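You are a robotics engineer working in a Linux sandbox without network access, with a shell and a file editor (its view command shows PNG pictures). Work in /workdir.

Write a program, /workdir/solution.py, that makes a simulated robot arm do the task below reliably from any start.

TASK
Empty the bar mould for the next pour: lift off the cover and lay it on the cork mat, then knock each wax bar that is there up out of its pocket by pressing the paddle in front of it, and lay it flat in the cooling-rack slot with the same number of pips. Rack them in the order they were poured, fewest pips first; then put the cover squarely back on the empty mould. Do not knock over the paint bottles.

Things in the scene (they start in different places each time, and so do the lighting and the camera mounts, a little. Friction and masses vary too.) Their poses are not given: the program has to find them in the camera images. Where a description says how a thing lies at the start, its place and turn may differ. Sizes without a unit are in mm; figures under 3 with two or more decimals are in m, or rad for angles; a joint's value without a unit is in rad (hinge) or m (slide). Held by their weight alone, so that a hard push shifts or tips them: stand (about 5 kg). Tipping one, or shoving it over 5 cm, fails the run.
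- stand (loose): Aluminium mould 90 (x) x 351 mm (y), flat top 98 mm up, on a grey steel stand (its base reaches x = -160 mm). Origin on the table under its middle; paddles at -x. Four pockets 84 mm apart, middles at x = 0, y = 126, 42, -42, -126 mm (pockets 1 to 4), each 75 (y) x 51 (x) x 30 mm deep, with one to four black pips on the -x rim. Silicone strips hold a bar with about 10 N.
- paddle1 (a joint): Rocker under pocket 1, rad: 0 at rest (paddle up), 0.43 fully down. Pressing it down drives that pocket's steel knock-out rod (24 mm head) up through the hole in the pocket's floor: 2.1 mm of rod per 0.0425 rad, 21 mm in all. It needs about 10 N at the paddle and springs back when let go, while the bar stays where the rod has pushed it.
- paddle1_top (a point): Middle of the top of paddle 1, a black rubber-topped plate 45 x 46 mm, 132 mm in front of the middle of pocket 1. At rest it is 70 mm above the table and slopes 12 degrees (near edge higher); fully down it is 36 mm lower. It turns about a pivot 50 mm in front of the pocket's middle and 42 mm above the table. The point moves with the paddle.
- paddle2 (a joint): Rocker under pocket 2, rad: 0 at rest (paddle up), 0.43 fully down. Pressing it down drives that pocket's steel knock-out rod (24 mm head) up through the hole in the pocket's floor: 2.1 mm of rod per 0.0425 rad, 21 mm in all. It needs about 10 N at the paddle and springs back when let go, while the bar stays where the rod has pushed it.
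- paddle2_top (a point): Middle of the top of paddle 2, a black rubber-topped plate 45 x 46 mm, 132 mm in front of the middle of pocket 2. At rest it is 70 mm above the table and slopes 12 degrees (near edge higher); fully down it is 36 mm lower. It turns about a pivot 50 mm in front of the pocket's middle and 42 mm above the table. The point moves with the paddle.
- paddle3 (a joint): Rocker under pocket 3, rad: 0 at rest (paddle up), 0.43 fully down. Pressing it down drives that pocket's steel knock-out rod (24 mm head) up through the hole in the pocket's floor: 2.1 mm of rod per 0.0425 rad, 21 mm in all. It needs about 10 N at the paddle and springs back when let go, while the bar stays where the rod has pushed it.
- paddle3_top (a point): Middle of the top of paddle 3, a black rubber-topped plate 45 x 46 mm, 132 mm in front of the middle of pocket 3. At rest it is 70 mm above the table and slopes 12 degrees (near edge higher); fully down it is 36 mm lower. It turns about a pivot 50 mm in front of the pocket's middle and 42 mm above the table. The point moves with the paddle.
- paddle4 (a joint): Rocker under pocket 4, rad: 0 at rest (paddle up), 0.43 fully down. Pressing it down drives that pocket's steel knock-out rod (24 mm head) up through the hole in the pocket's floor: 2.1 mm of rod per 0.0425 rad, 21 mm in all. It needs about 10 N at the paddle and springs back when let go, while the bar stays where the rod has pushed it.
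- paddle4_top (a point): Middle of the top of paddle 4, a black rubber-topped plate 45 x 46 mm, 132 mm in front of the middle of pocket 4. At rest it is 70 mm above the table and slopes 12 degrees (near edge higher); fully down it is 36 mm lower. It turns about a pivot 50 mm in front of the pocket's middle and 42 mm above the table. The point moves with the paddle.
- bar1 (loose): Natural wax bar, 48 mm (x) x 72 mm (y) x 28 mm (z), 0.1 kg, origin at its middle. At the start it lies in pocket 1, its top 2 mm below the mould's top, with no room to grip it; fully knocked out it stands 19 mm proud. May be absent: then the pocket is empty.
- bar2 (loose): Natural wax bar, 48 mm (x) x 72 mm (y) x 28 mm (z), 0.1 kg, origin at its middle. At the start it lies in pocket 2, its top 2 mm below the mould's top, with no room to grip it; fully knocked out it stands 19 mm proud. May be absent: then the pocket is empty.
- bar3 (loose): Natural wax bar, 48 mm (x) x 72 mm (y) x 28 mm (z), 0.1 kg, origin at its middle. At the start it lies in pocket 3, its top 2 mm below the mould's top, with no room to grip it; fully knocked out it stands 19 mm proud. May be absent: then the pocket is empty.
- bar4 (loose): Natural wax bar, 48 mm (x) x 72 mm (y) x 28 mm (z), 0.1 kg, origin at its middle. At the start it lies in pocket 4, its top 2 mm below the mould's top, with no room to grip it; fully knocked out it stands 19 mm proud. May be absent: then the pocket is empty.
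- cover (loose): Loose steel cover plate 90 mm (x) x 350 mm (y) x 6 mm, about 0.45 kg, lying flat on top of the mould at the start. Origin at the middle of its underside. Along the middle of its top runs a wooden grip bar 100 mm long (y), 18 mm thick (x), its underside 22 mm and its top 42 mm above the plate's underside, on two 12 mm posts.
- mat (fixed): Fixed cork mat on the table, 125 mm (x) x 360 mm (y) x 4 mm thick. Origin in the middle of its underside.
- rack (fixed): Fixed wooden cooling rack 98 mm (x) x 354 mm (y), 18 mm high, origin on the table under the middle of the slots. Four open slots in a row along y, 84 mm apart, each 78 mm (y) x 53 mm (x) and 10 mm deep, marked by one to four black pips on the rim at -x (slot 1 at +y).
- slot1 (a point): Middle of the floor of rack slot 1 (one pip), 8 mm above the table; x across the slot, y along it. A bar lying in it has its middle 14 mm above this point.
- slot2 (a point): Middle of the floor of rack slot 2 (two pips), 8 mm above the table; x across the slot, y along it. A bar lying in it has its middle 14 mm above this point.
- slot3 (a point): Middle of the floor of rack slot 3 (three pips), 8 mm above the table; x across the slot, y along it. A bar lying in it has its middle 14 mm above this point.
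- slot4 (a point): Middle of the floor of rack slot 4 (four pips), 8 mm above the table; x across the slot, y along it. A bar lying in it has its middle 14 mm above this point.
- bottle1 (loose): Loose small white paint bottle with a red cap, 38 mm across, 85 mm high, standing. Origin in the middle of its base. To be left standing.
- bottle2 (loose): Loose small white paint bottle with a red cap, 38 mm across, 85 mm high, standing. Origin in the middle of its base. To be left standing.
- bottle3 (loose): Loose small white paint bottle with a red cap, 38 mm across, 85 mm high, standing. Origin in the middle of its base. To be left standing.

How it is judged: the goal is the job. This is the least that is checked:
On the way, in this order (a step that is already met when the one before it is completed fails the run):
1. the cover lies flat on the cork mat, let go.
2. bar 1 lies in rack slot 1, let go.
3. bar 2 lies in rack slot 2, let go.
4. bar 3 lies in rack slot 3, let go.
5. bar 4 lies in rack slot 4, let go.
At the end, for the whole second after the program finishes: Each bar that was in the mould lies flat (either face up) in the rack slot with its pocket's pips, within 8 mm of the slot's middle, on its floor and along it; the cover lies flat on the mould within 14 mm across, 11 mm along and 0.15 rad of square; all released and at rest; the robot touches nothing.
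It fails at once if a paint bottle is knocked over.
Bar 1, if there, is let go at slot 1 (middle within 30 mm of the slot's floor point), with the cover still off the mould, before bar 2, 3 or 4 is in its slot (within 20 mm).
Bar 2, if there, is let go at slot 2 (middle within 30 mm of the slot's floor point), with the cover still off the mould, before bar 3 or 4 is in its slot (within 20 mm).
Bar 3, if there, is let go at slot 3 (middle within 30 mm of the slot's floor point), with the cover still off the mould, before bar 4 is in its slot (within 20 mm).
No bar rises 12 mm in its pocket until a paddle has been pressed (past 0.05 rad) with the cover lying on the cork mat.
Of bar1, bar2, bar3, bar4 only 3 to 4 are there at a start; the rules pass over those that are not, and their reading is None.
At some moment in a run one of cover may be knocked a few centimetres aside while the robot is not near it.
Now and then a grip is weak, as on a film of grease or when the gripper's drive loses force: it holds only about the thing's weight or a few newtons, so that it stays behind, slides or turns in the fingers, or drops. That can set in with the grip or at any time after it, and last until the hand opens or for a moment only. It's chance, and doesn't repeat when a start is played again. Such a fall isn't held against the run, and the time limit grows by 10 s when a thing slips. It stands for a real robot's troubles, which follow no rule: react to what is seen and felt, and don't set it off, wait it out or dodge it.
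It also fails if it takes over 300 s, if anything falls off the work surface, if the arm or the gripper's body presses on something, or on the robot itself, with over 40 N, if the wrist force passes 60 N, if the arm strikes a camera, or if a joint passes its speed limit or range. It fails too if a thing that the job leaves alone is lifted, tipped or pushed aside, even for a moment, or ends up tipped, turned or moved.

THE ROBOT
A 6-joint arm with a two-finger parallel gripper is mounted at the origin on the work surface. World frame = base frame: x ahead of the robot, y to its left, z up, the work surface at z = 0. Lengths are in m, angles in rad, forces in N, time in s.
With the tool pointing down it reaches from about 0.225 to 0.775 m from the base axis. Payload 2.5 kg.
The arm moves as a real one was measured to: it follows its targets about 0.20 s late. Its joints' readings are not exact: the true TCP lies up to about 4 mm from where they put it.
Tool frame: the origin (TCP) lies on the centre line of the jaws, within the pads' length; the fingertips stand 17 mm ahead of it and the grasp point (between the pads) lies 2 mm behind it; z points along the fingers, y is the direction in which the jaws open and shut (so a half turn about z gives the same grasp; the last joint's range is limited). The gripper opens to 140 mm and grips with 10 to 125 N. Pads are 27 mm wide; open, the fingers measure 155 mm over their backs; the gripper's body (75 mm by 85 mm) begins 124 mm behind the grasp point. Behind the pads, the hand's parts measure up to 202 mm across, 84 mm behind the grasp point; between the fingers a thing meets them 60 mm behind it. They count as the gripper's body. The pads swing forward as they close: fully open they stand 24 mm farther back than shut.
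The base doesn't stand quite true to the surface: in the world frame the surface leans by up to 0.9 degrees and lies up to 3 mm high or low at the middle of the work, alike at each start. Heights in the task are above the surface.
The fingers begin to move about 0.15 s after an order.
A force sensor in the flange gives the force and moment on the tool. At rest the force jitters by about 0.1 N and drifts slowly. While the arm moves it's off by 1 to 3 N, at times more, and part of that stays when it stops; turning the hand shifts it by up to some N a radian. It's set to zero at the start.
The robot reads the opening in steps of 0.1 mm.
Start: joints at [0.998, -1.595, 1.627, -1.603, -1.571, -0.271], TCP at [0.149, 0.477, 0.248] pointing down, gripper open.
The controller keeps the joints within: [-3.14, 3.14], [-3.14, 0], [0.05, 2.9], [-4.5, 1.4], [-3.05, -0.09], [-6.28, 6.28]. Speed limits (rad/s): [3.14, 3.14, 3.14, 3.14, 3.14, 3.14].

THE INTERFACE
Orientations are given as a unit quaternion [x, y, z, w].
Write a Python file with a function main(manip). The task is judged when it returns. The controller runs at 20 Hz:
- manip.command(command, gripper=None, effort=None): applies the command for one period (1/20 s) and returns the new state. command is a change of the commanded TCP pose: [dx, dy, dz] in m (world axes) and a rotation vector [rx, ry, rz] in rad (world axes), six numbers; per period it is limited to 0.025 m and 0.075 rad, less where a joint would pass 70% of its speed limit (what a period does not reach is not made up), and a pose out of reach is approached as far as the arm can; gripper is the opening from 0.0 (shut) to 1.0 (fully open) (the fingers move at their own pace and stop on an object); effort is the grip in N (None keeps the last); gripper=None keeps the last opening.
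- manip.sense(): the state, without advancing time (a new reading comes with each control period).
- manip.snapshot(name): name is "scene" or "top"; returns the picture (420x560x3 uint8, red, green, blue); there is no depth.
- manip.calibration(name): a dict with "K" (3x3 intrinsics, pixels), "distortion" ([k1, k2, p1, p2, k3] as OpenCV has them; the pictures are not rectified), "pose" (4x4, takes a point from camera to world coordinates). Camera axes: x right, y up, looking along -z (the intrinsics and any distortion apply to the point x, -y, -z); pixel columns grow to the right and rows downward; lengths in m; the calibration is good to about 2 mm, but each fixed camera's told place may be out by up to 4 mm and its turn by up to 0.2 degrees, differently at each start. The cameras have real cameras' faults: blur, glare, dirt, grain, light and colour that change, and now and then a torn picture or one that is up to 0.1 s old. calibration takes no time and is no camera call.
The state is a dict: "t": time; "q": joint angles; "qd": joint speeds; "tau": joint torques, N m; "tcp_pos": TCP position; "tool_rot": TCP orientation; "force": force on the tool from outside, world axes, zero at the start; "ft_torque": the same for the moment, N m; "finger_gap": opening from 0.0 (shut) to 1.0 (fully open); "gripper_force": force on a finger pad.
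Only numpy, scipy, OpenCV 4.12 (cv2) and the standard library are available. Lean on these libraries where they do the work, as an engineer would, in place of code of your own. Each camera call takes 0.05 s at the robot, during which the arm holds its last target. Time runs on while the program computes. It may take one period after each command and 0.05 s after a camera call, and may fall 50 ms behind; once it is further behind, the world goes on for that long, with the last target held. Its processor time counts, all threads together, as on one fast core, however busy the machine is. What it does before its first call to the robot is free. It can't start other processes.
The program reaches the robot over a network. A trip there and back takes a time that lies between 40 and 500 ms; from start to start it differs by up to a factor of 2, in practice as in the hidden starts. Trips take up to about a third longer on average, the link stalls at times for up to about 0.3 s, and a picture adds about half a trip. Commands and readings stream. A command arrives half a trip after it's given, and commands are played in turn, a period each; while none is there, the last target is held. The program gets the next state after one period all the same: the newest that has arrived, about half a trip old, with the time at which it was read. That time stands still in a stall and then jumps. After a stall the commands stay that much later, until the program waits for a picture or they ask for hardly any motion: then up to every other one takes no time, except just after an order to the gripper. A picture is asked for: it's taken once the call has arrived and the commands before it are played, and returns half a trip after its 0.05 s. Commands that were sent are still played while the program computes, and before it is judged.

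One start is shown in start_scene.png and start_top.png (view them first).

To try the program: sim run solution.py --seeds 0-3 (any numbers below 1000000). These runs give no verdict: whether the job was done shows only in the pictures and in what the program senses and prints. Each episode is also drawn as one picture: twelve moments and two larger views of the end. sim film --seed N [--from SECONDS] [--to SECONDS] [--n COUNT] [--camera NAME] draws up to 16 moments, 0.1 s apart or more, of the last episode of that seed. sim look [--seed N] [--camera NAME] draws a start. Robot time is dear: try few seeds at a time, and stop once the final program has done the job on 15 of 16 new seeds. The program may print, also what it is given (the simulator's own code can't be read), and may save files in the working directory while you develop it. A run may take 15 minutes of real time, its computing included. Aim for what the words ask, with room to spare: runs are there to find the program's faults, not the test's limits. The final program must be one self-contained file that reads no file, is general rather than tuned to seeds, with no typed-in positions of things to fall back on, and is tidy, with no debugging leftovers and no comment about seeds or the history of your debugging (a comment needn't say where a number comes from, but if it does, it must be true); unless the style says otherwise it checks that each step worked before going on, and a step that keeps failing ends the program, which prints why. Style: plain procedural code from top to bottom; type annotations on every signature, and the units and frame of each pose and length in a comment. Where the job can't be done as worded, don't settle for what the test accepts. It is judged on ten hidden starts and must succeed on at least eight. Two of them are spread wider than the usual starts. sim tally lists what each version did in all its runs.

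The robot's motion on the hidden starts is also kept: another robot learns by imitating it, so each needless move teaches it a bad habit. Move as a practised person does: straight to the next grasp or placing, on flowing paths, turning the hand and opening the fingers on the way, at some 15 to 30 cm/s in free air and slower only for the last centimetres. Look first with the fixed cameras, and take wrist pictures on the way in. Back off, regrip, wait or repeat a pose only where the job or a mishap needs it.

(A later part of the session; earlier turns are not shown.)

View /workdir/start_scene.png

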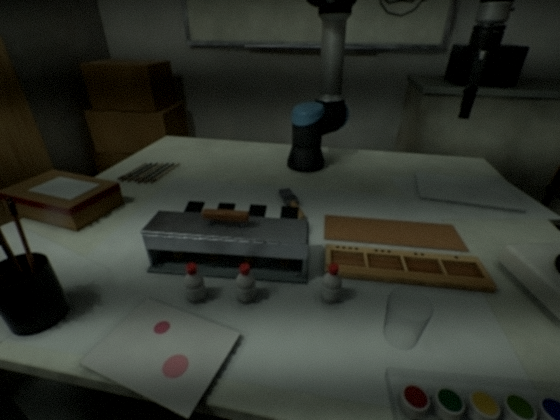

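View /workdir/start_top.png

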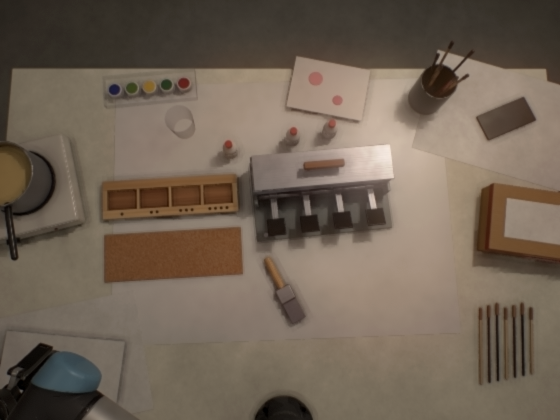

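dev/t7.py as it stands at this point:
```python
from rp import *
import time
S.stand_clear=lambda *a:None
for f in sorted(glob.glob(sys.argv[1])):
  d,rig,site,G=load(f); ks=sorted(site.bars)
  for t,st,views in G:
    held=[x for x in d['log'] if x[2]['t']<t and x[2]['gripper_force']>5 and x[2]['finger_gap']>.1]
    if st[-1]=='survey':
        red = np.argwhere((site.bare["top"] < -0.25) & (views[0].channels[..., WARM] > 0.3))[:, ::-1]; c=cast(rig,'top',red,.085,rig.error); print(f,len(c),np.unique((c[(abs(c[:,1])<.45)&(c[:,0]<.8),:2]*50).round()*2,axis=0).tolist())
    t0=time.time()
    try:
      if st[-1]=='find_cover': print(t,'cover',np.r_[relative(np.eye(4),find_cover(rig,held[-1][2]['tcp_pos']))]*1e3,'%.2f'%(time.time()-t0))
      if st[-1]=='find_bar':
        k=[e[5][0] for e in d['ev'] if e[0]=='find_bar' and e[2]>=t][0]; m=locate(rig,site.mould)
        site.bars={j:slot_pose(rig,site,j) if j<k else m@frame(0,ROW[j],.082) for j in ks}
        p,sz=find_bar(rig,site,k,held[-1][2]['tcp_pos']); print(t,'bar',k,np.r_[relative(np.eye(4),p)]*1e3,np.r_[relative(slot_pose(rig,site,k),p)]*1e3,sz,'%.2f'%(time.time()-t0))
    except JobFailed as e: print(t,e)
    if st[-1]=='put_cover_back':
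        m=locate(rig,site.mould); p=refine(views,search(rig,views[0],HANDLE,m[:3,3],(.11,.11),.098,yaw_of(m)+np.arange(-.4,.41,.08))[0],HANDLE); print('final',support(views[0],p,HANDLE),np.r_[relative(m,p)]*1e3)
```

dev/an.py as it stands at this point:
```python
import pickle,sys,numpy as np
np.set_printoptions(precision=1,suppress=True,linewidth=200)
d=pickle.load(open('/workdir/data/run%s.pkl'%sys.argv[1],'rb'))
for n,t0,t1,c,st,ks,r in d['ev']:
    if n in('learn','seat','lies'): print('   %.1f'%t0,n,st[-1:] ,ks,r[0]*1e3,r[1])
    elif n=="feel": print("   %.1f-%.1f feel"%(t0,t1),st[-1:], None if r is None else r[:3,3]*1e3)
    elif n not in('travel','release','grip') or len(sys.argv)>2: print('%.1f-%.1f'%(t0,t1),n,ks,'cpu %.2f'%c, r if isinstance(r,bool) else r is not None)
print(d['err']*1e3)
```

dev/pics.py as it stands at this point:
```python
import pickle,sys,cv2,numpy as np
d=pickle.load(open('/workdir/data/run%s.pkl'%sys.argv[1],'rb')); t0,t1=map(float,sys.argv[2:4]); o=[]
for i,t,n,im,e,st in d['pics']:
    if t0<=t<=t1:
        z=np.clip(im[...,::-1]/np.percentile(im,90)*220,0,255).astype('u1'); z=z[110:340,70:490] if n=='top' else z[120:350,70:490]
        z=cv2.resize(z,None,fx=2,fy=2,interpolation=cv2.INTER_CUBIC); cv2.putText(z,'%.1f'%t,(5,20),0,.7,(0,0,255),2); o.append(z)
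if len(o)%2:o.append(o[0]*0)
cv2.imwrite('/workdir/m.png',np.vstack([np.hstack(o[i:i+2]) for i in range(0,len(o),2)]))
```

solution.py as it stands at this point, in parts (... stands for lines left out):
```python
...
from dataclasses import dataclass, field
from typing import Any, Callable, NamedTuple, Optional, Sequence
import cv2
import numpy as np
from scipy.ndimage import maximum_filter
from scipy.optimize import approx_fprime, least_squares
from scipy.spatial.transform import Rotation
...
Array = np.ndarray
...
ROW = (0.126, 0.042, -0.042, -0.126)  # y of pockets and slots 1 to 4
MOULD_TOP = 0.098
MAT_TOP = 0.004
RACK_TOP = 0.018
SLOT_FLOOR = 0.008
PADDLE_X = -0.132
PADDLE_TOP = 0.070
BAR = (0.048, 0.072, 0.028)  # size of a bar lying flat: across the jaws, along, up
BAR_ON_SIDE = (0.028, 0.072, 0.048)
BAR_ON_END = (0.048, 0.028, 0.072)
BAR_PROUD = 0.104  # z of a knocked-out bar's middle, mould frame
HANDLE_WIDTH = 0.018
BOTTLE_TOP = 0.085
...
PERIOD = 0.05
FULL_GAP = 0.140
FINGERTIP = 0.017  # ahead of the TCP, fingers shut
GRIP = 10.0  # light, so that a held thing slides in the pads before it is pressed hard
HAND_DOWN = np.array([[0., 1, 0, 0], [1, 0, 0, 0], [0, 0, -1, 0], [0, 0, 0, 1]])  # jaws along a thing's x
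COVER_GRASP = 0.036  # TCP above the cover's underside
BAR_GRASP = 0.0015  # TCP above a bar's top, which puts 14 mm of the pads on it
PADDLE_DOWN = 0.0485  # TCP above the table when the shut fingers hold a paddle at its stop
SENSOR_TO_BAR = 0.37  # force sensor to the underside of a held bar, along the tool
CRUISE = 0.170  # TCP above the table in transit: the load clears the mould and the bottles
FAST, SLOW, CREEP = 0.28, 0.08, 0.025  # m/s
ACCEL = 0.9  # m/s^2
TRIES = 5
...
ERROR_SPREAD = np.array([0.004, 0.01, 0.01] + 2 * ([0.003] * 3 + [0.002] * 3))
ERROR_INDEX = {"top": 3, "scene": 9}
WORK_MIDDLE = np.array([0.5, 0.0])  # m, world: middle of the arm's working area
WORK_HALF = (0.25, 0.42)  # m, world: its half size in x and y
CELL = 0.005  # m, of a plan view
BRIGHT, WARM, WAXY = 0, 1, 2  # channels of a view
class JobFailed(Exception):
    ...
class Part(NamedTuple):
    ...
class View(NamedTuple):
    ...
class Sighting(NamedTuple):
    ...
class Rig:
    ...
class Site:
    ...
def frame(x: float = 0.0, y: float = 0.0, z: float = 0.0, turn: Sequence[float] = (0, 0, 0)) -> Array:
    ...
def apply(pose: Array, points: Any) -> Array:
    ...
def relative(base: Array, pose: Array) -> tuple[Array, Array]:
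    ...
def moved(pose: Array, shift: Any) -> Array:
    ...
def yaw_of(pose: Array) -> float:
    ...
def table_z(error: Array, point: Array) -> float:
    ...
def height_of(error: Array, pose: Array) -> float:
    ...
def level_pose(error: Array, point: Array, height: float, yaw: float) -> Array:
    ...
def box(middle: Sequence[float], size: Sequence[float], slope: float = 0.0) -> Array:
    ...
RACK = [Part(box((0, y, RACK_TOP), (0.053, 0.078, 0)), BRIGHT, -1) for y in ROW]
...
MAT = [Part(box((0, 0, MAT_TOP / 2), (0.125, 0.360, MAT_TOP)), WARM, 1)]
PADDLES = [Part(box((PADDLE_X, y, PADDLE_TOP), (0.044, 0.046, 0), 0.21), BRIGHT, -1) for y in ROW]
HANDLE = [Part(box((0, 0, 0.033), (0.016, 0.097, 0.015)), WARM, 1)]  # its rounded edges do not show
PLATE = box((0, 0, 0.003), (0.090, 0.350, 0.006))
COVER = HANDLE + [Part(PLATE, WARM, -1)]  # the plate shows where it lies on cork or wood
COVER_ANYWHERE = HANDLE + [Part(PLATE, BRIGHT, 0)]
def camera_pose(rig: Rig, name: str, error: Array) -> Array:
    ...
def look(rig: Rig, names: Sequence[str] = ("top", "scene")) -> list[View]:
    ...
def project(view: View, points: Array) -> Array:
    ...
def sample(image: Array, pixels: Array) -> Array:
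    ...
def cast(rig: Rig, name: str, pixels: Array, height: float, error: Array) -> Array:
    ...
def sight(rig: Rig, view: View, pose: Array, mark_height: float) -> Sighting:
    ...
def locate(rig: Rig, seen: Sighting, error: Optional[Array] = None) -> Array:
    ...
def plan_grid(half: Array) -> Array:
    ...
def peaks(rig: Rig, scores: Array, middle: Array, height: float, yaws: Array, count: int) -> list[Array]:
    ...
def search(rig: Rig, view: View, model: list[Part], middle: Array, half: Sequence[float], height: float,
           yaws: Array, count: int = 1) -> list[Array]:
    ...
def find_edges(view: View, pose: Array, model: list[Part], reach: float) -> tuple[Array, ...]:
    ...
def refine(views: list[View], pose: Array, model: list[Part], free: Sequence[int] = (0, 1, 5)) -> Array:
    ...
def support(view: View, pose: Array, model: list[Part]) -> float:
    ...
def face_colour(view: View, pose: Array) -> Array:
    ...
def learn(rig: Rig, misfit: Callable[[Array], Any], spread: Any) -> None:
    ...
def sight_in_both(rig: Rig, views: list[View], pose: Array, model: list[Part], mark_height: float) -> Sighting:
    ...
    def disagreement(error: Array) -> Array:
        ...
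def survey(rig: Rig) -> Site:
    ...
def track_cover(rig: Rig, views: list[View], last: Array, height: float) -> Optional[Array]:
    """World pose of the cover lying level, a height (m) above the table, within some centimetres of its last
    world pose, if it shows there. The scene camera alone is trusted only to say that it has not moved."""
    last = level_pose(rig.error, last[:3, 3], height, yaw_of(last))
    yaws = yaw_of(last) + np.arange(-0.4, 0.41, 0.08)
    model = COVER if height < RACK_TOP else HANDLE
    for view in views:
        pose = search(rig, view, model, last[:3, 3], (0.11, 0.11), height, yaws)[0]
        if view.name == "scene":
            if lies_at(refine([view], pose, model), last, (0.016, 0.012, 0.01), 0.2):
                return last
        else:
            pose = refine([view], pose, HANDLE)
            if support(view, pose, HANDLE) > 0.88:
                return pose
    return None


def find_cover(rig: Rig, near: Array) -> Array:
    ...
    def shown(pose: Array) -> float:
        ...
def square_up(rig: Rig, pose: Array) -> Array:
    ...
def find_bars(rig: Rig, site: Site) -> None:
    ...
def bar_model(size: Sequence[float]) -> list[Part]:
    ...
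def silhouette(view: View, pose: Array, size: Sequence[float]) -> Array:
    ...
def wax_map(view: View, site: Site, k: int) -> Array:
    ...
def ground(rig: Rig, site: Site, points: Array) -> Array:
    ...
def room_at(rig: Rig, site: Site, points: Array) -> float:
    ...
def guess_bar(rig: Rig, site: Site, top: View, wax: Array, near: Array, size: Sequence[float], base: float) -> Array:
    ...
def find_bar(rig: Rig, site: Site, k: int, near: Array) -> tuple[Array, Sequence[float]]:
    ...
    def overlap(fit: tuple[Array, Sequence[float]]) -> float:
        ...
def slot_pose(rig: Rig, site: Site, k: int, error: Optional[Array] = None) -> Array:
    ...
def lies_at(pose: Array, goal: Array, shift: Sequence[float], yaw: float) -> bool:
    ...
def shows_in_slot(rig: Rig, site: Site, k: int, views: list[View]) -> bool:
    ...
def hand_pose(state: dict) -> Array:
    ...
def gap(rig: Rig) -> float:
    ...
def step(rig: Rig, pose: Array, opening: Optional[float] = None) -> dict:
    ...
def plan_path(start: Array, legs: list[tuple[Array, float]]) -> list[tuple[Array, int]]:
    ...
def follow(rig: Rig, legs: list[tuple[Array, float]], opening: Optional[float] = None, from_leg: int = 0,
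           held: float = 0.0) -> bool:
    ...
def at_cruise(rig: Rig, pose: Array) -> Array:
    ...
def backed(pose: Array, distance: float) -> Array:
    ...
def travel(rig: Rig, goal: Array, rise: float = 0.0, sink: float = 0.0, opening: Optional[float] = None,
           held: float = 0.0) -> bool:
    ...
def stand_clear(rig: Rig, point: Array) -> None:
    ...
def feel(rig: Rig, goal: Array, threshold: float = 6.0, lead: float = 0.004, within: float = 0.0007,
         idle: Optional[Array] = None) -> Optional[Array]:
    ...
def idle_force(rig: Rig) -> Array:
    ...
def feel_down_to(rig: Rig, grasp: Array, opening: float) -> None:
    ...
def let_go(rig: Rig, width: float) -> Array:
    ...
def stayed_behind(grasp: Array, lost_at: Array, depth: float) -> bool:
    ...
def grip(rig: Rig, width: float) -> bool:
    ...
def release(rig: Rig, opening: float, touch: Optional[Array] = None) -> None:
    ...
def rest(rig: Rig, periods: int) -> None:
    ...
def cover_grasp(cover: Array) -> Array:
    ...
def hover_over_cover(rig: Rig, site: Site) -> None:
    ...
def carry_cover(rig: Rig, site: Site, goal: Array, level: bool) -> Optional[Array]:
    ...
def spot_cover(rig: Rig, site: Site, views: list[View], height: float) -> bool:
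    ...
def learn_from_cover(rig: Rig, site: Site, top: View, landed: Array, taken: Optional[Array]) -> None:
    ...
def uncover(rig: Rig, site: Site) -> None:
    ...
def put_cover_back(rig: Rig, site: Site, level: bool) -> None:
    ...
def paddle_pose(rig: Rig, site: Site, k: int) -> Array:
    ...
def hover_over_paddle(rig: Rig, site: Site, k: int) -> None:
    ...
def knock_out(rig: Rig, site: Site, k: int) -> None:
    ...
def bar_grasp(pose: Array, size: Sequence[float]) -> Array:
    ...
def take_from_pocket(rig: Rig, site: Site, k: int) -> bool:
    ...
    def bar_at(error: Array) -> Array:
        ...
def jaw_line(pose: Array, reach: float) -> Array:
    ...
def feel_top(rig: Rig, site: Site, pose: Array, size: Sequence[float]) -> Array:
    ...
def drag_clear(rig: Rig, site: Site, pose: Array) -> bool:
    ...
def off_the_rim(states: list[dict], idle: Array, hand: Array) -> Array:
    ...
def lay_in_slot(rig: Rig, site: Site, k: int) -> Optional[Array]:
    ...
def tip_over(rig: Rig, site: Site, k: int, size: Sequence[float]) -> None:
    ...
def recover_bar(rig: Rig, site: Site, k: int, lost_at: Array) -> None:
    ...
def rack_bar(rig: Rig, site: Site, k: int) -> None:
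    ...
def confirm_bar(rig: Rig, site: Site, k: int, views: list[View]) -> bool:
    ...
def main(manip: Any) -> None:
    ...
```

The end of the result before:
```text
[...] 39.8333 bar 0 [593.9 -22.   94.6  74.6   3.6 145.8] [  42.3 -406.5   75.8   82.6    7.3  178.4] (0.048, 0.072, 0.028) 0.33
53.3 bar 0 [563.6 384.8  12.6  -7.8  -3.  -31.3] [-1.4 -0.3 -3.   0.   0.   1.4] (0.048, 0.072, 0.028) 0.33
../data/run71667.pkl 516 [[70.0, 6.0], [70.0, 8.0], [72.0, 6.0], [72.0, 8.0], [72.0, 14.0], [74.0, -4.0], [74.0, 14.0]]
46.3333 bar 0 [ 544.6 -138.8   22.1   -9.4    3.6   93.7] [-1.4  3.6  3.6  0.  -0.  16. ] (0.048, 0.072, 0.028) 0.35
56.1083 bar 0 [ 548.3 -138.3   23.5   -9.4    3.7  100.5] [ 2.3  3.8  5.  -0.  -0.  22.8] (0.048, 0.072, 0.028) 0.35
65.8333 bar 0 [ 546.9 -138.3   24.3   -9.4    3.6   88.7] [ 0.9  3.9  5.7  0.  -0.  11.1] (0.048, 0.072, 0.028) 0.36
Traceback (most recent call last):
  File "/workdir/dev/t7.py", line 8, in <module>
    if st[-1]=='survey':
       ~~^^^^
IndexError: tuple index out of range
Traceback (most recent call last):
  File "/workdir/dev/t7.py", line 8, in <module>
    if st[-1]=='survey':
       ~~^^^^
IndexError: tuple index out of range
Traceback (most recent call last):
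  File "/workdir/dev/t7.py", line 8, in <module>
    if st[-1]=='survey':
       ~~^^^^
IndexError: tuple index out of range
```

```bash
cd /workdir/dev; sed -i 's/^    held=/    if not st: continue\n    held=/' t7.py; python t7.py 'keep/*.pkl' | cut -c1-200
```

View /workdir/m.png

```text
keep/run17030.pkl 528 [[64.0, -2.0], [64.0, -0.0], [66.0, -2.0], [66.0, -0.0], [68.0, 6.0], [68.0, 8.0], [72.0, -2.0], [74.0, -2.0]]
20.3583 bar 0 [ 611.   216.9  106.   -11.    -0.2 -157.5] [-88.7 348.2  88.8   0.    0.    3.9] (0.048, 0.072, 0.028) 0.38
keep/run26672.pkl 672 [[64.0, -2.0], [64.0, -0.0], [68.0, -8.0], [68.0, -6.0], [70.0, -8.0], [70.0, -6.0], [72.0, 12.0], [72.0, 14.0], [74.0, 12.0], [74.0, 14.0]]
9.8833 cover [480.7  52.3  43.1 172.7   8.8 150.3] 0.18
20.3 cover [ 468.4 -127.2    6.5   -8.8   -5.1    7.5] 0.25
65.8167 bar 1 [ 578.9 -240.7   27.3 -119.5   -2.   -74.8] [   1.    -3.3    5.4 -110.9   -1.1    9.4] (0.048, 0.072, 0.028) 0.34
91.7833 bar 2 [ 568.2 -317.    28.5  117.1   -9.7  -65.2] [ -3.2   3.8   6.  125.8   1.   18.4] (0.048, 0.072, 0.028) 0.40
111.8583 bar 2 [ 568.6 -312.6   26.1  142.7  -11.5  -77.4] [ -3.2   8.2   3.6 151.3   0.3   6.1] (0.048, 0.072, 0.028) 0.40
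133.6667 bar 2 [ 565.9 -312.1   32.1   -8.6   -5.5  -80.9] [-5.9  8.5  9.6  0.   0.   3.2] (0.048, 0.072, 0.028) 0.40
169.0917 bar 3 [ 573.5 -404.5   26.8   -8.6   -5.5  -85. ] [ 9.4  1.1  3.5  0.   0.  -1. ] (0.048, 0.072, 0.028) 0.39
189.3667 bar 3 [ 565.  -391.    29.5  162.2  -12.1  -68.9] [ -0.2  13.8   6.4 170.9   0.6  14.4] (0.048, 0.072, 0.028) 0.38
final 0.8333333333333334 [ 1.6 -0.3 98.   0.   0.  10.5]
217.0583 cover [541.5 304.7  92.1  -9.1  -4.5 137.8] 0.20
keep/run49593.pkl 451 [[64.0, 8.0], [66.0, -12.0], [68.0, -12.0], [68.0, -10.0], [74.0, -6.0], [74.0, -4.0], [76.0, -6.0], [76.0, -4.0]]
20.4583 bar 0 [ 551.8   71.6   14.4  -10.5    3.8 1087.1] [  13.3 -347.9   -6.    -0.     0.  1209.5] (0.048, 0.072, 0.028) 0.37
30.0583 bar 0 [ 552.4   71.1   10.4  -10.5    3.9 1089.4] [  14.  -348.3  -10.    -0.     0.  1211.8] (0.048, 0.072, 0.028) 0.38
40.3583 bar 0 [ 549.8   64.5    8.9  -10.4    4.3 1176.9] [  12.2 -355.1  -11.5   -0.     0.  1299.3] (0.048, 0.072, 0.028) 0.38
49.0917 bar 0 [ 548.4   63.8   24.5  -10.4    4.3 1172.3] [  10.9 -356.2    4.1   -0.     0.  1294.6] (0.048, 0.072, 0.028) 0.38
57.5833 bar 0 [ 548.7   64.3   27.7  -64.8  -32.5 1192. ] [  11.2 -355.7    7.3  -52.7  -40.7 1314.1] (0.048, 0.072, 0.028) 0.38
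keep/run9909.pkl 349 [[68.0, 2.0], [70.0, -16.0], [70.0, -14.0], [72.0, -10.0], [72.0, -8.0]]
8.3917 cover [ 484.7  197.2   47.7 -287.9  -27.8  197.5] 0.29
```

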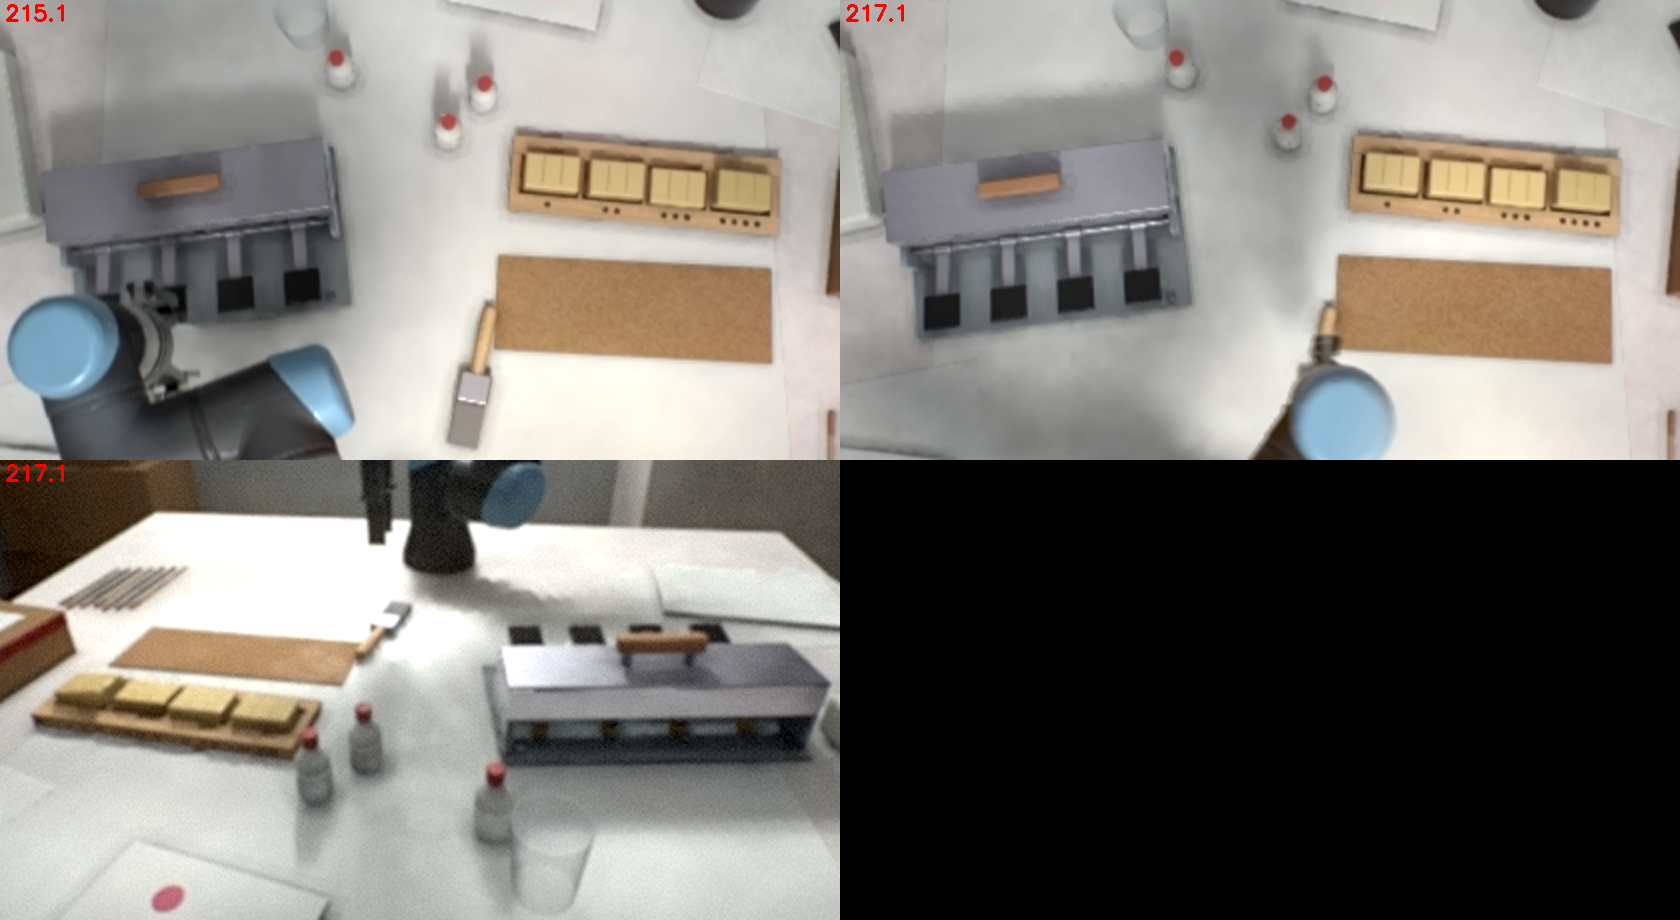

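```bash
cd /workdir; sed -i 's/support(view, pose, HANDLE) > 0.88/support(view, pose, HANDLE) > 0.75/' solution.py
echo "{'bar':{0:.2,1:.5,2:.75,3:.93}}" > dev/plan.txt; python dev/mk.py dev/h_drop.py; sim run dev/rec.py --seeds 2-3
echo "{'cover':{0:.35,2:.5},'off':{0:(.005,0),1:(0,-.005),2:(-.003,.005),3:(.007,.006)}}" > dev/plan.txt; sim run dev/rec.py --seeds 5
```

```text
seed 2: ran (146.3 s, 1.98 s of it while the program computed)
  peaks (forces smoothed over 0.04 s; joint_speed as a share of its limit): {'wrist_N': 34.99, 'joint_speed': 0.7}
  printed:
    ID 17030
    17.5 INJECT drop
    18.4 bar 1 was not felt to reach its slot's floor; looking for it
    25.8 bar 1 is not in its slot; taking it again
    42.5 bar 2 was not felt to reach its slot's floor; looking for it
    43.5 INJECT drop
    51.1 bar 2 is not in its slot; taking it again
    68.8 INJECT drop
    69.5 bar 3 was not felt to reach its slot's floor; looking for it
    77.5 bar 3 is not in its slot; taking it again
    96.2 bar 3 is not in its slot; taking it again
    102.1 bar 3 met the rim; edging it in
    103.4 bar 3 met the rim; edging it in
    104.5 bar 3 met the rim; edging it in
    105.7 bar 3 met the rim; edging it in
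    125.4 INJECT drop
    126.1 bar 4 was not felt to reach its slot's floor; looking for it
    144.7 done: bars [1, 2, 3, 4] are racked and the cover is back on
seed 3: ran (132.75 s, 2.38 s of it while the program computed)
  peaks (forces smoothed over 0.04 s; joint_speed as a share of its limit): {'wrist_N': 34.2, 'joint_speed': 0.36}
  printed:
    ID 49593
    17.4 INJECT drop
    18.3 bar 1 was not felt to reach its slot's floor; looking for it
    27.1 bar 1 is not in its slot; taking it again
    38.9 bar 1 is not in its slot; taking it again
    57.1 INJECT drop
    57.9 bar 2 was not felt to reach its slot's floor; looking for it
    65.3 bar 2 is not in its slot; taking it again
    79.8 bar 2 is not in its slot; taking it again
    91.7 bar 2 is not in its slot; taking it again
    103.6 bar 2 is not in its slot; taking it again
    115.4 bar 2 is not in its slot; taking it again
    127.1 bar 2 is not in its slot; taking it again
    131.2 stopped: bar 2 does not go into its slot
seed 2 drawn, picture: /workdir/pics/film_37_2.png
seed 3 drawn, picture: /workdir/pics/film_37_3.png
2 run
seed 5: ran (114.91 s, 0.81 s of it while the program computed)
  peaks (forces smoothed over 0.04 s; joint_speed as a share of its limit): {'wrist_N': 41.29, 'joint_speed': 0.43}
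  printed:
    ID 9909
    6.1 INJECT drop
    6.6 the cover slipped out; taking it again
    22.2 INJECT off [0.005 0.   ]
    28.2 bar 1 met the rim; edging it in
    29.4 bar 1 met the rim; edging it in
    31.7 nudge [-0.00096644  0.00045856]
    36.5 INJECT off [ 0.    -0.005]
    43.1 bar 2 met the rim; edging it in
    44.9 bar 2 met the rim; edging it in
    47.0 nudge [-0.0001098   0.00096632]
    51.7 INJECT off [-0.003  0.005]
    58.5 bar 3 met the rim; edging it in
    60.9 nudge [-0.00363592  0.00203632]
    65.5 INJECT off [0.007 0.006]
    71.8 bar 4 met the rim; edging it in
    73.1 bar 4 met the rim; edging it in
    74.8 bar 4 met the rim; edging it in
    76.1 bar 4 met the rim; edging it in
    77.2 bar 4 was not felt to reach its slot's floor; looking for it
    84.9 bar 4 is not in its slot; taking it again
    92.2 bar 4 met the rim; edging it in
    94.6 nudge [ 0.0035071  -0.00143702]
    99.1 INJECT drop
    99.7 the cover slipped out; taking it again
    113.4 done: bars [1, 2, 3, 4] are racked and the cover is back on
seed 5 drawn, picture: /workdir/pics/film_38_5.png
1 run
```

```bash
cd /workdir; python dev/an.py 49593 | awk '$1+0>57 && $1+0<95'; python dev/an.py 17030 | awk '($1+0>39 && $1+0<52)||($1+0>69&&$1+0<135)'; python dev/pics.py 49593 58 75; cp m.png m1.png; python dev/pics.py 17030 42 92;  python -c "
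import cv2,numpy as np
a=cv2.imread('m1.png');b=cv2.imread('m.png');b=np.vstack([b[:460],b[920:]])
cv2.imwrite('m.png',cv2.resize(np.vstack([a,b]),None,fx=.8,fy=.8))"
```

View /workdir/m.png

```text
   59.6-59.9 feel ('stand_clear',) None
57.9-59.9 stand_clear [] cpu 0.05 False
57.9-59.9 find_bar [1] cpu 0.42 True
   62.2-65.0 feel ('feel_top',) [474.7 181.3  40.3]
59.9-65.3 feel_top [] cpu 0.13 True
   65.3 lies ('recover_bar',) [] [ -76.4 -164.8   -9.5    0.     0.     0.2] False
   65.3 lies ('recover_bar',) [] [ -98.9   67.5 -157.5    0.    -0.3  -77.8] False
   65.3 lies ('recover_bar',) [] [ -85.2  289.4  -74.5    0.    -0.  -152.2] False
   65.8-69.2 feel ('recover_bar',) [474.7 181.   26.5]
   71.5-71.6 feel ('stand_clear',) None
69.7-71.6 stand_clear [] cpu 0.05 False
69.7-71.6 find_bar [1] cpu 0.45 True
   74.1-79.6 feel ('feel_top',) [473.5 179.3  40.3]
71.6-79.8 feel_top [] cpu 0.19 True
   79.8 lies ('recover_bar',) [] [ -76.2 -164.5   -9.5    0.     0.    11.4] False
   79.8 lies ('recover_bar',) [] [ -0.1   0.2 -17.   -0.    1.1  11.2] True
   79.8 lies ('recover_bar',) [] [ -76.2 -164.5   -9.5    0.     0.    11.4] False
   79.8 lies ('recover_bar',) [] [ -85.   289.7  -74.5    0.    -0.  -141. ] False
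   80.4-83.6 feel ('recover_bar',) [474.9 181.2  26.5]
   85.8-86.2 feel ('stand_clear',) None
83.9-86.2 stand_clear [] cpu 0.06 False
83.9-86.2 find_bar [1] cpu 0.42 True
   88.8-91.4 feel ('feel_top',) [474.9 181.6  40.3]
86.2-91.7 feel_top [] cpu 0.13 True
   91.7 lies ('recover_bar',) [] [ -76.3 -164.4   -9.5    0.     0.     0.8] False
   91.7 lies ('recover_bar',) [] [ -0.4   0.1 -16.9  -0.    1.3 -10.6] True
   91.7 lies ('recover_bar',) [] [ -76.3 -164.4   -9.5    0.     0.     0.8] False
   91.7 lies ('recover_bar',) [] [ -85.   289.8  -74.5    0.    -0.  -151.6] False
   92.2-95.8 feel ('recover_bar',) [474.9 181.4  26.5]
   41.7 learn ('take_from_pocket',) [] [-0.4] True
41.7-42.3 lay_in_slot [1] cpu 0.02 False
   44.4-44.7 feel ('stand_clear',) None
42.5-44.7 stand_clear [] cpu 0.05 False
42.5-44.7 find_bar [1] cpu 0.44 True
   47.4-50.8 feel ('feel_top',) [603.6 262.3 129.6]
44.7-51.1 feel_top [] cpu 0.15 True
   51.1 lies ('recover_bar',) [] [-102.7  476.6   82.2   -0.     0.    21.3] False
   51.1 lies ('recover_bar',) [] [ -1.5  -0.8 -16.6   0.2   0.1   7.8] True
   51.1 lies ('recover_bar',) [] [-102.7  476.6   82.2   -0.     0.    21.3] False
   51.1 lies ('recover_bar',) [] [-1.3 -0.9 17.2  0.   0.   7.8] False
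   51.7-54.9 feel ('recover_bar',) None
42.5-60.0 recover_bar [1] cpu 0.81 False
   72.3-72.5 feel ('stand_clear',) None
69.5-72.5 stand_clear [] cpu 0.07 False
69.5-72.5 find_bar [2] cpu 0.45 True
   75.6-77.3 feel ('feel_top',) [ 547.8 -271.8   81.5]
72.5-77.5 feel_top [] cpu 0.12 True
   77.5 lies ('recover_bar',) [] [ -49.5  -95.9 -129.7   -0.1   -0.2  -69.6] False
   78.1-81.5 feel ('recover_bar',) None
81.9-84.5 tip_over [2] cpu 0.07 False
   87.5-90.1 feel ('stand_clear',) None
84.5-90.1 stand_clear [] cpu 0.15 False
84.5-90.1 find_bar [2] cpu 0.55 True
   93.7-96.0 feel ('feel_top',) [ 625.8 -307.1   62.4]
90.1-96.2 feel_top [] cpu 0.13 True
   96.2 lies ('recover_bar',) [] [  8.9   3.1   8.9   0.   -0.  -22.9] False
   96.2 lies ('recover_bar',) [] [  17.8    3.3  -66.6    8.6 -750.   -21.9] False
   96.2 lies ('recover_bar',) [] [ 102.8 -475.9  -56.1    0.     0.   -36.5] False
   96.8-100.0 feel ('recover_bar',) None
   101.1-102.1 feel ('lay_in_slot',) [ 615.6 -307.7   46.8]
   102.2-102.5 feel ('lay_in_slot',) None
   102.7-102.9 feel ('lay_in_slot',) None
   102.9-103.4 feel ('lay_in_slot',) [ 618.3 -306.3   45.8]
   103.4-103.8 feel ('lay_in_slot',) None
   104.0-104.2 feel ('lay_in_slot',) None
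   104.2-104.5 feel ('lay_in_slot',) [ 621.  -305.4   47.2]
   104.5-104.9 feel ('lay_in_slot',) None
   105.1-105.2 feel ('lay_in_slot',) None
   105.2-105.7 feel ('lay_in_slot',) [ 618.4 -304.5   46.4]
   105.8-106.2 feel ('lay_in_slot',) None
   106.3-106.5 feel ('lay_in_slot',) None
100.4-106.5 lay_in_slot [2] cpu 0.17 False
   109.7-109.9 feel ('stand_clear',) None
106.8-109.9 stand_clear [] cpu 0.07 False
106.8-109.9 find_bar [2] cpu 0.45 True
   113.4-116.3 feel ('feel_top',) [ 615.  -303.6   53.9]
109.9-116.6 feel_top [] cpu 0.15 True
   116.6 lies ('recover_bar',) [] [ -1.2   3.8   0.4   0.   -0.  -28. ] True
69.5-116.6 recover_bar [2] cpu 2.32 False
   119.4-120.5 feel ('knock_out',) [450.8 116.   45.1]
   120.5 learn ('knock_out',) [] [0.6] True
116.6-120.5 knock_out [3] cpu 0.10 False
120.5-120.5 track_cover [] cpu 0.04 True
120.5-120.5 shows_in_slot [2] cpu 0.00 True
   123.2 learn ('take_from_pocket',) [] [-0.] True
120.5-123.3 take_from_pocket [3] cpu 0.06 True
123.3-125.8 lay_in_slot [3] cpu 0.06 False
   129.2-129.5 feel ('stand_clear',) None
126.1-129.5 stand_clear [] cpu 0.08 False
126.1-129.5 find_bar [3] cpu 0.48 True
   133.3-136.0 feel ('feel_top',) [ 602.3 -391.4   54.8]
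129.5-136.2 feel_top [] cpu 0.17 True
126.1-136.2 recover_bar [3] cpu 0.64 False
```

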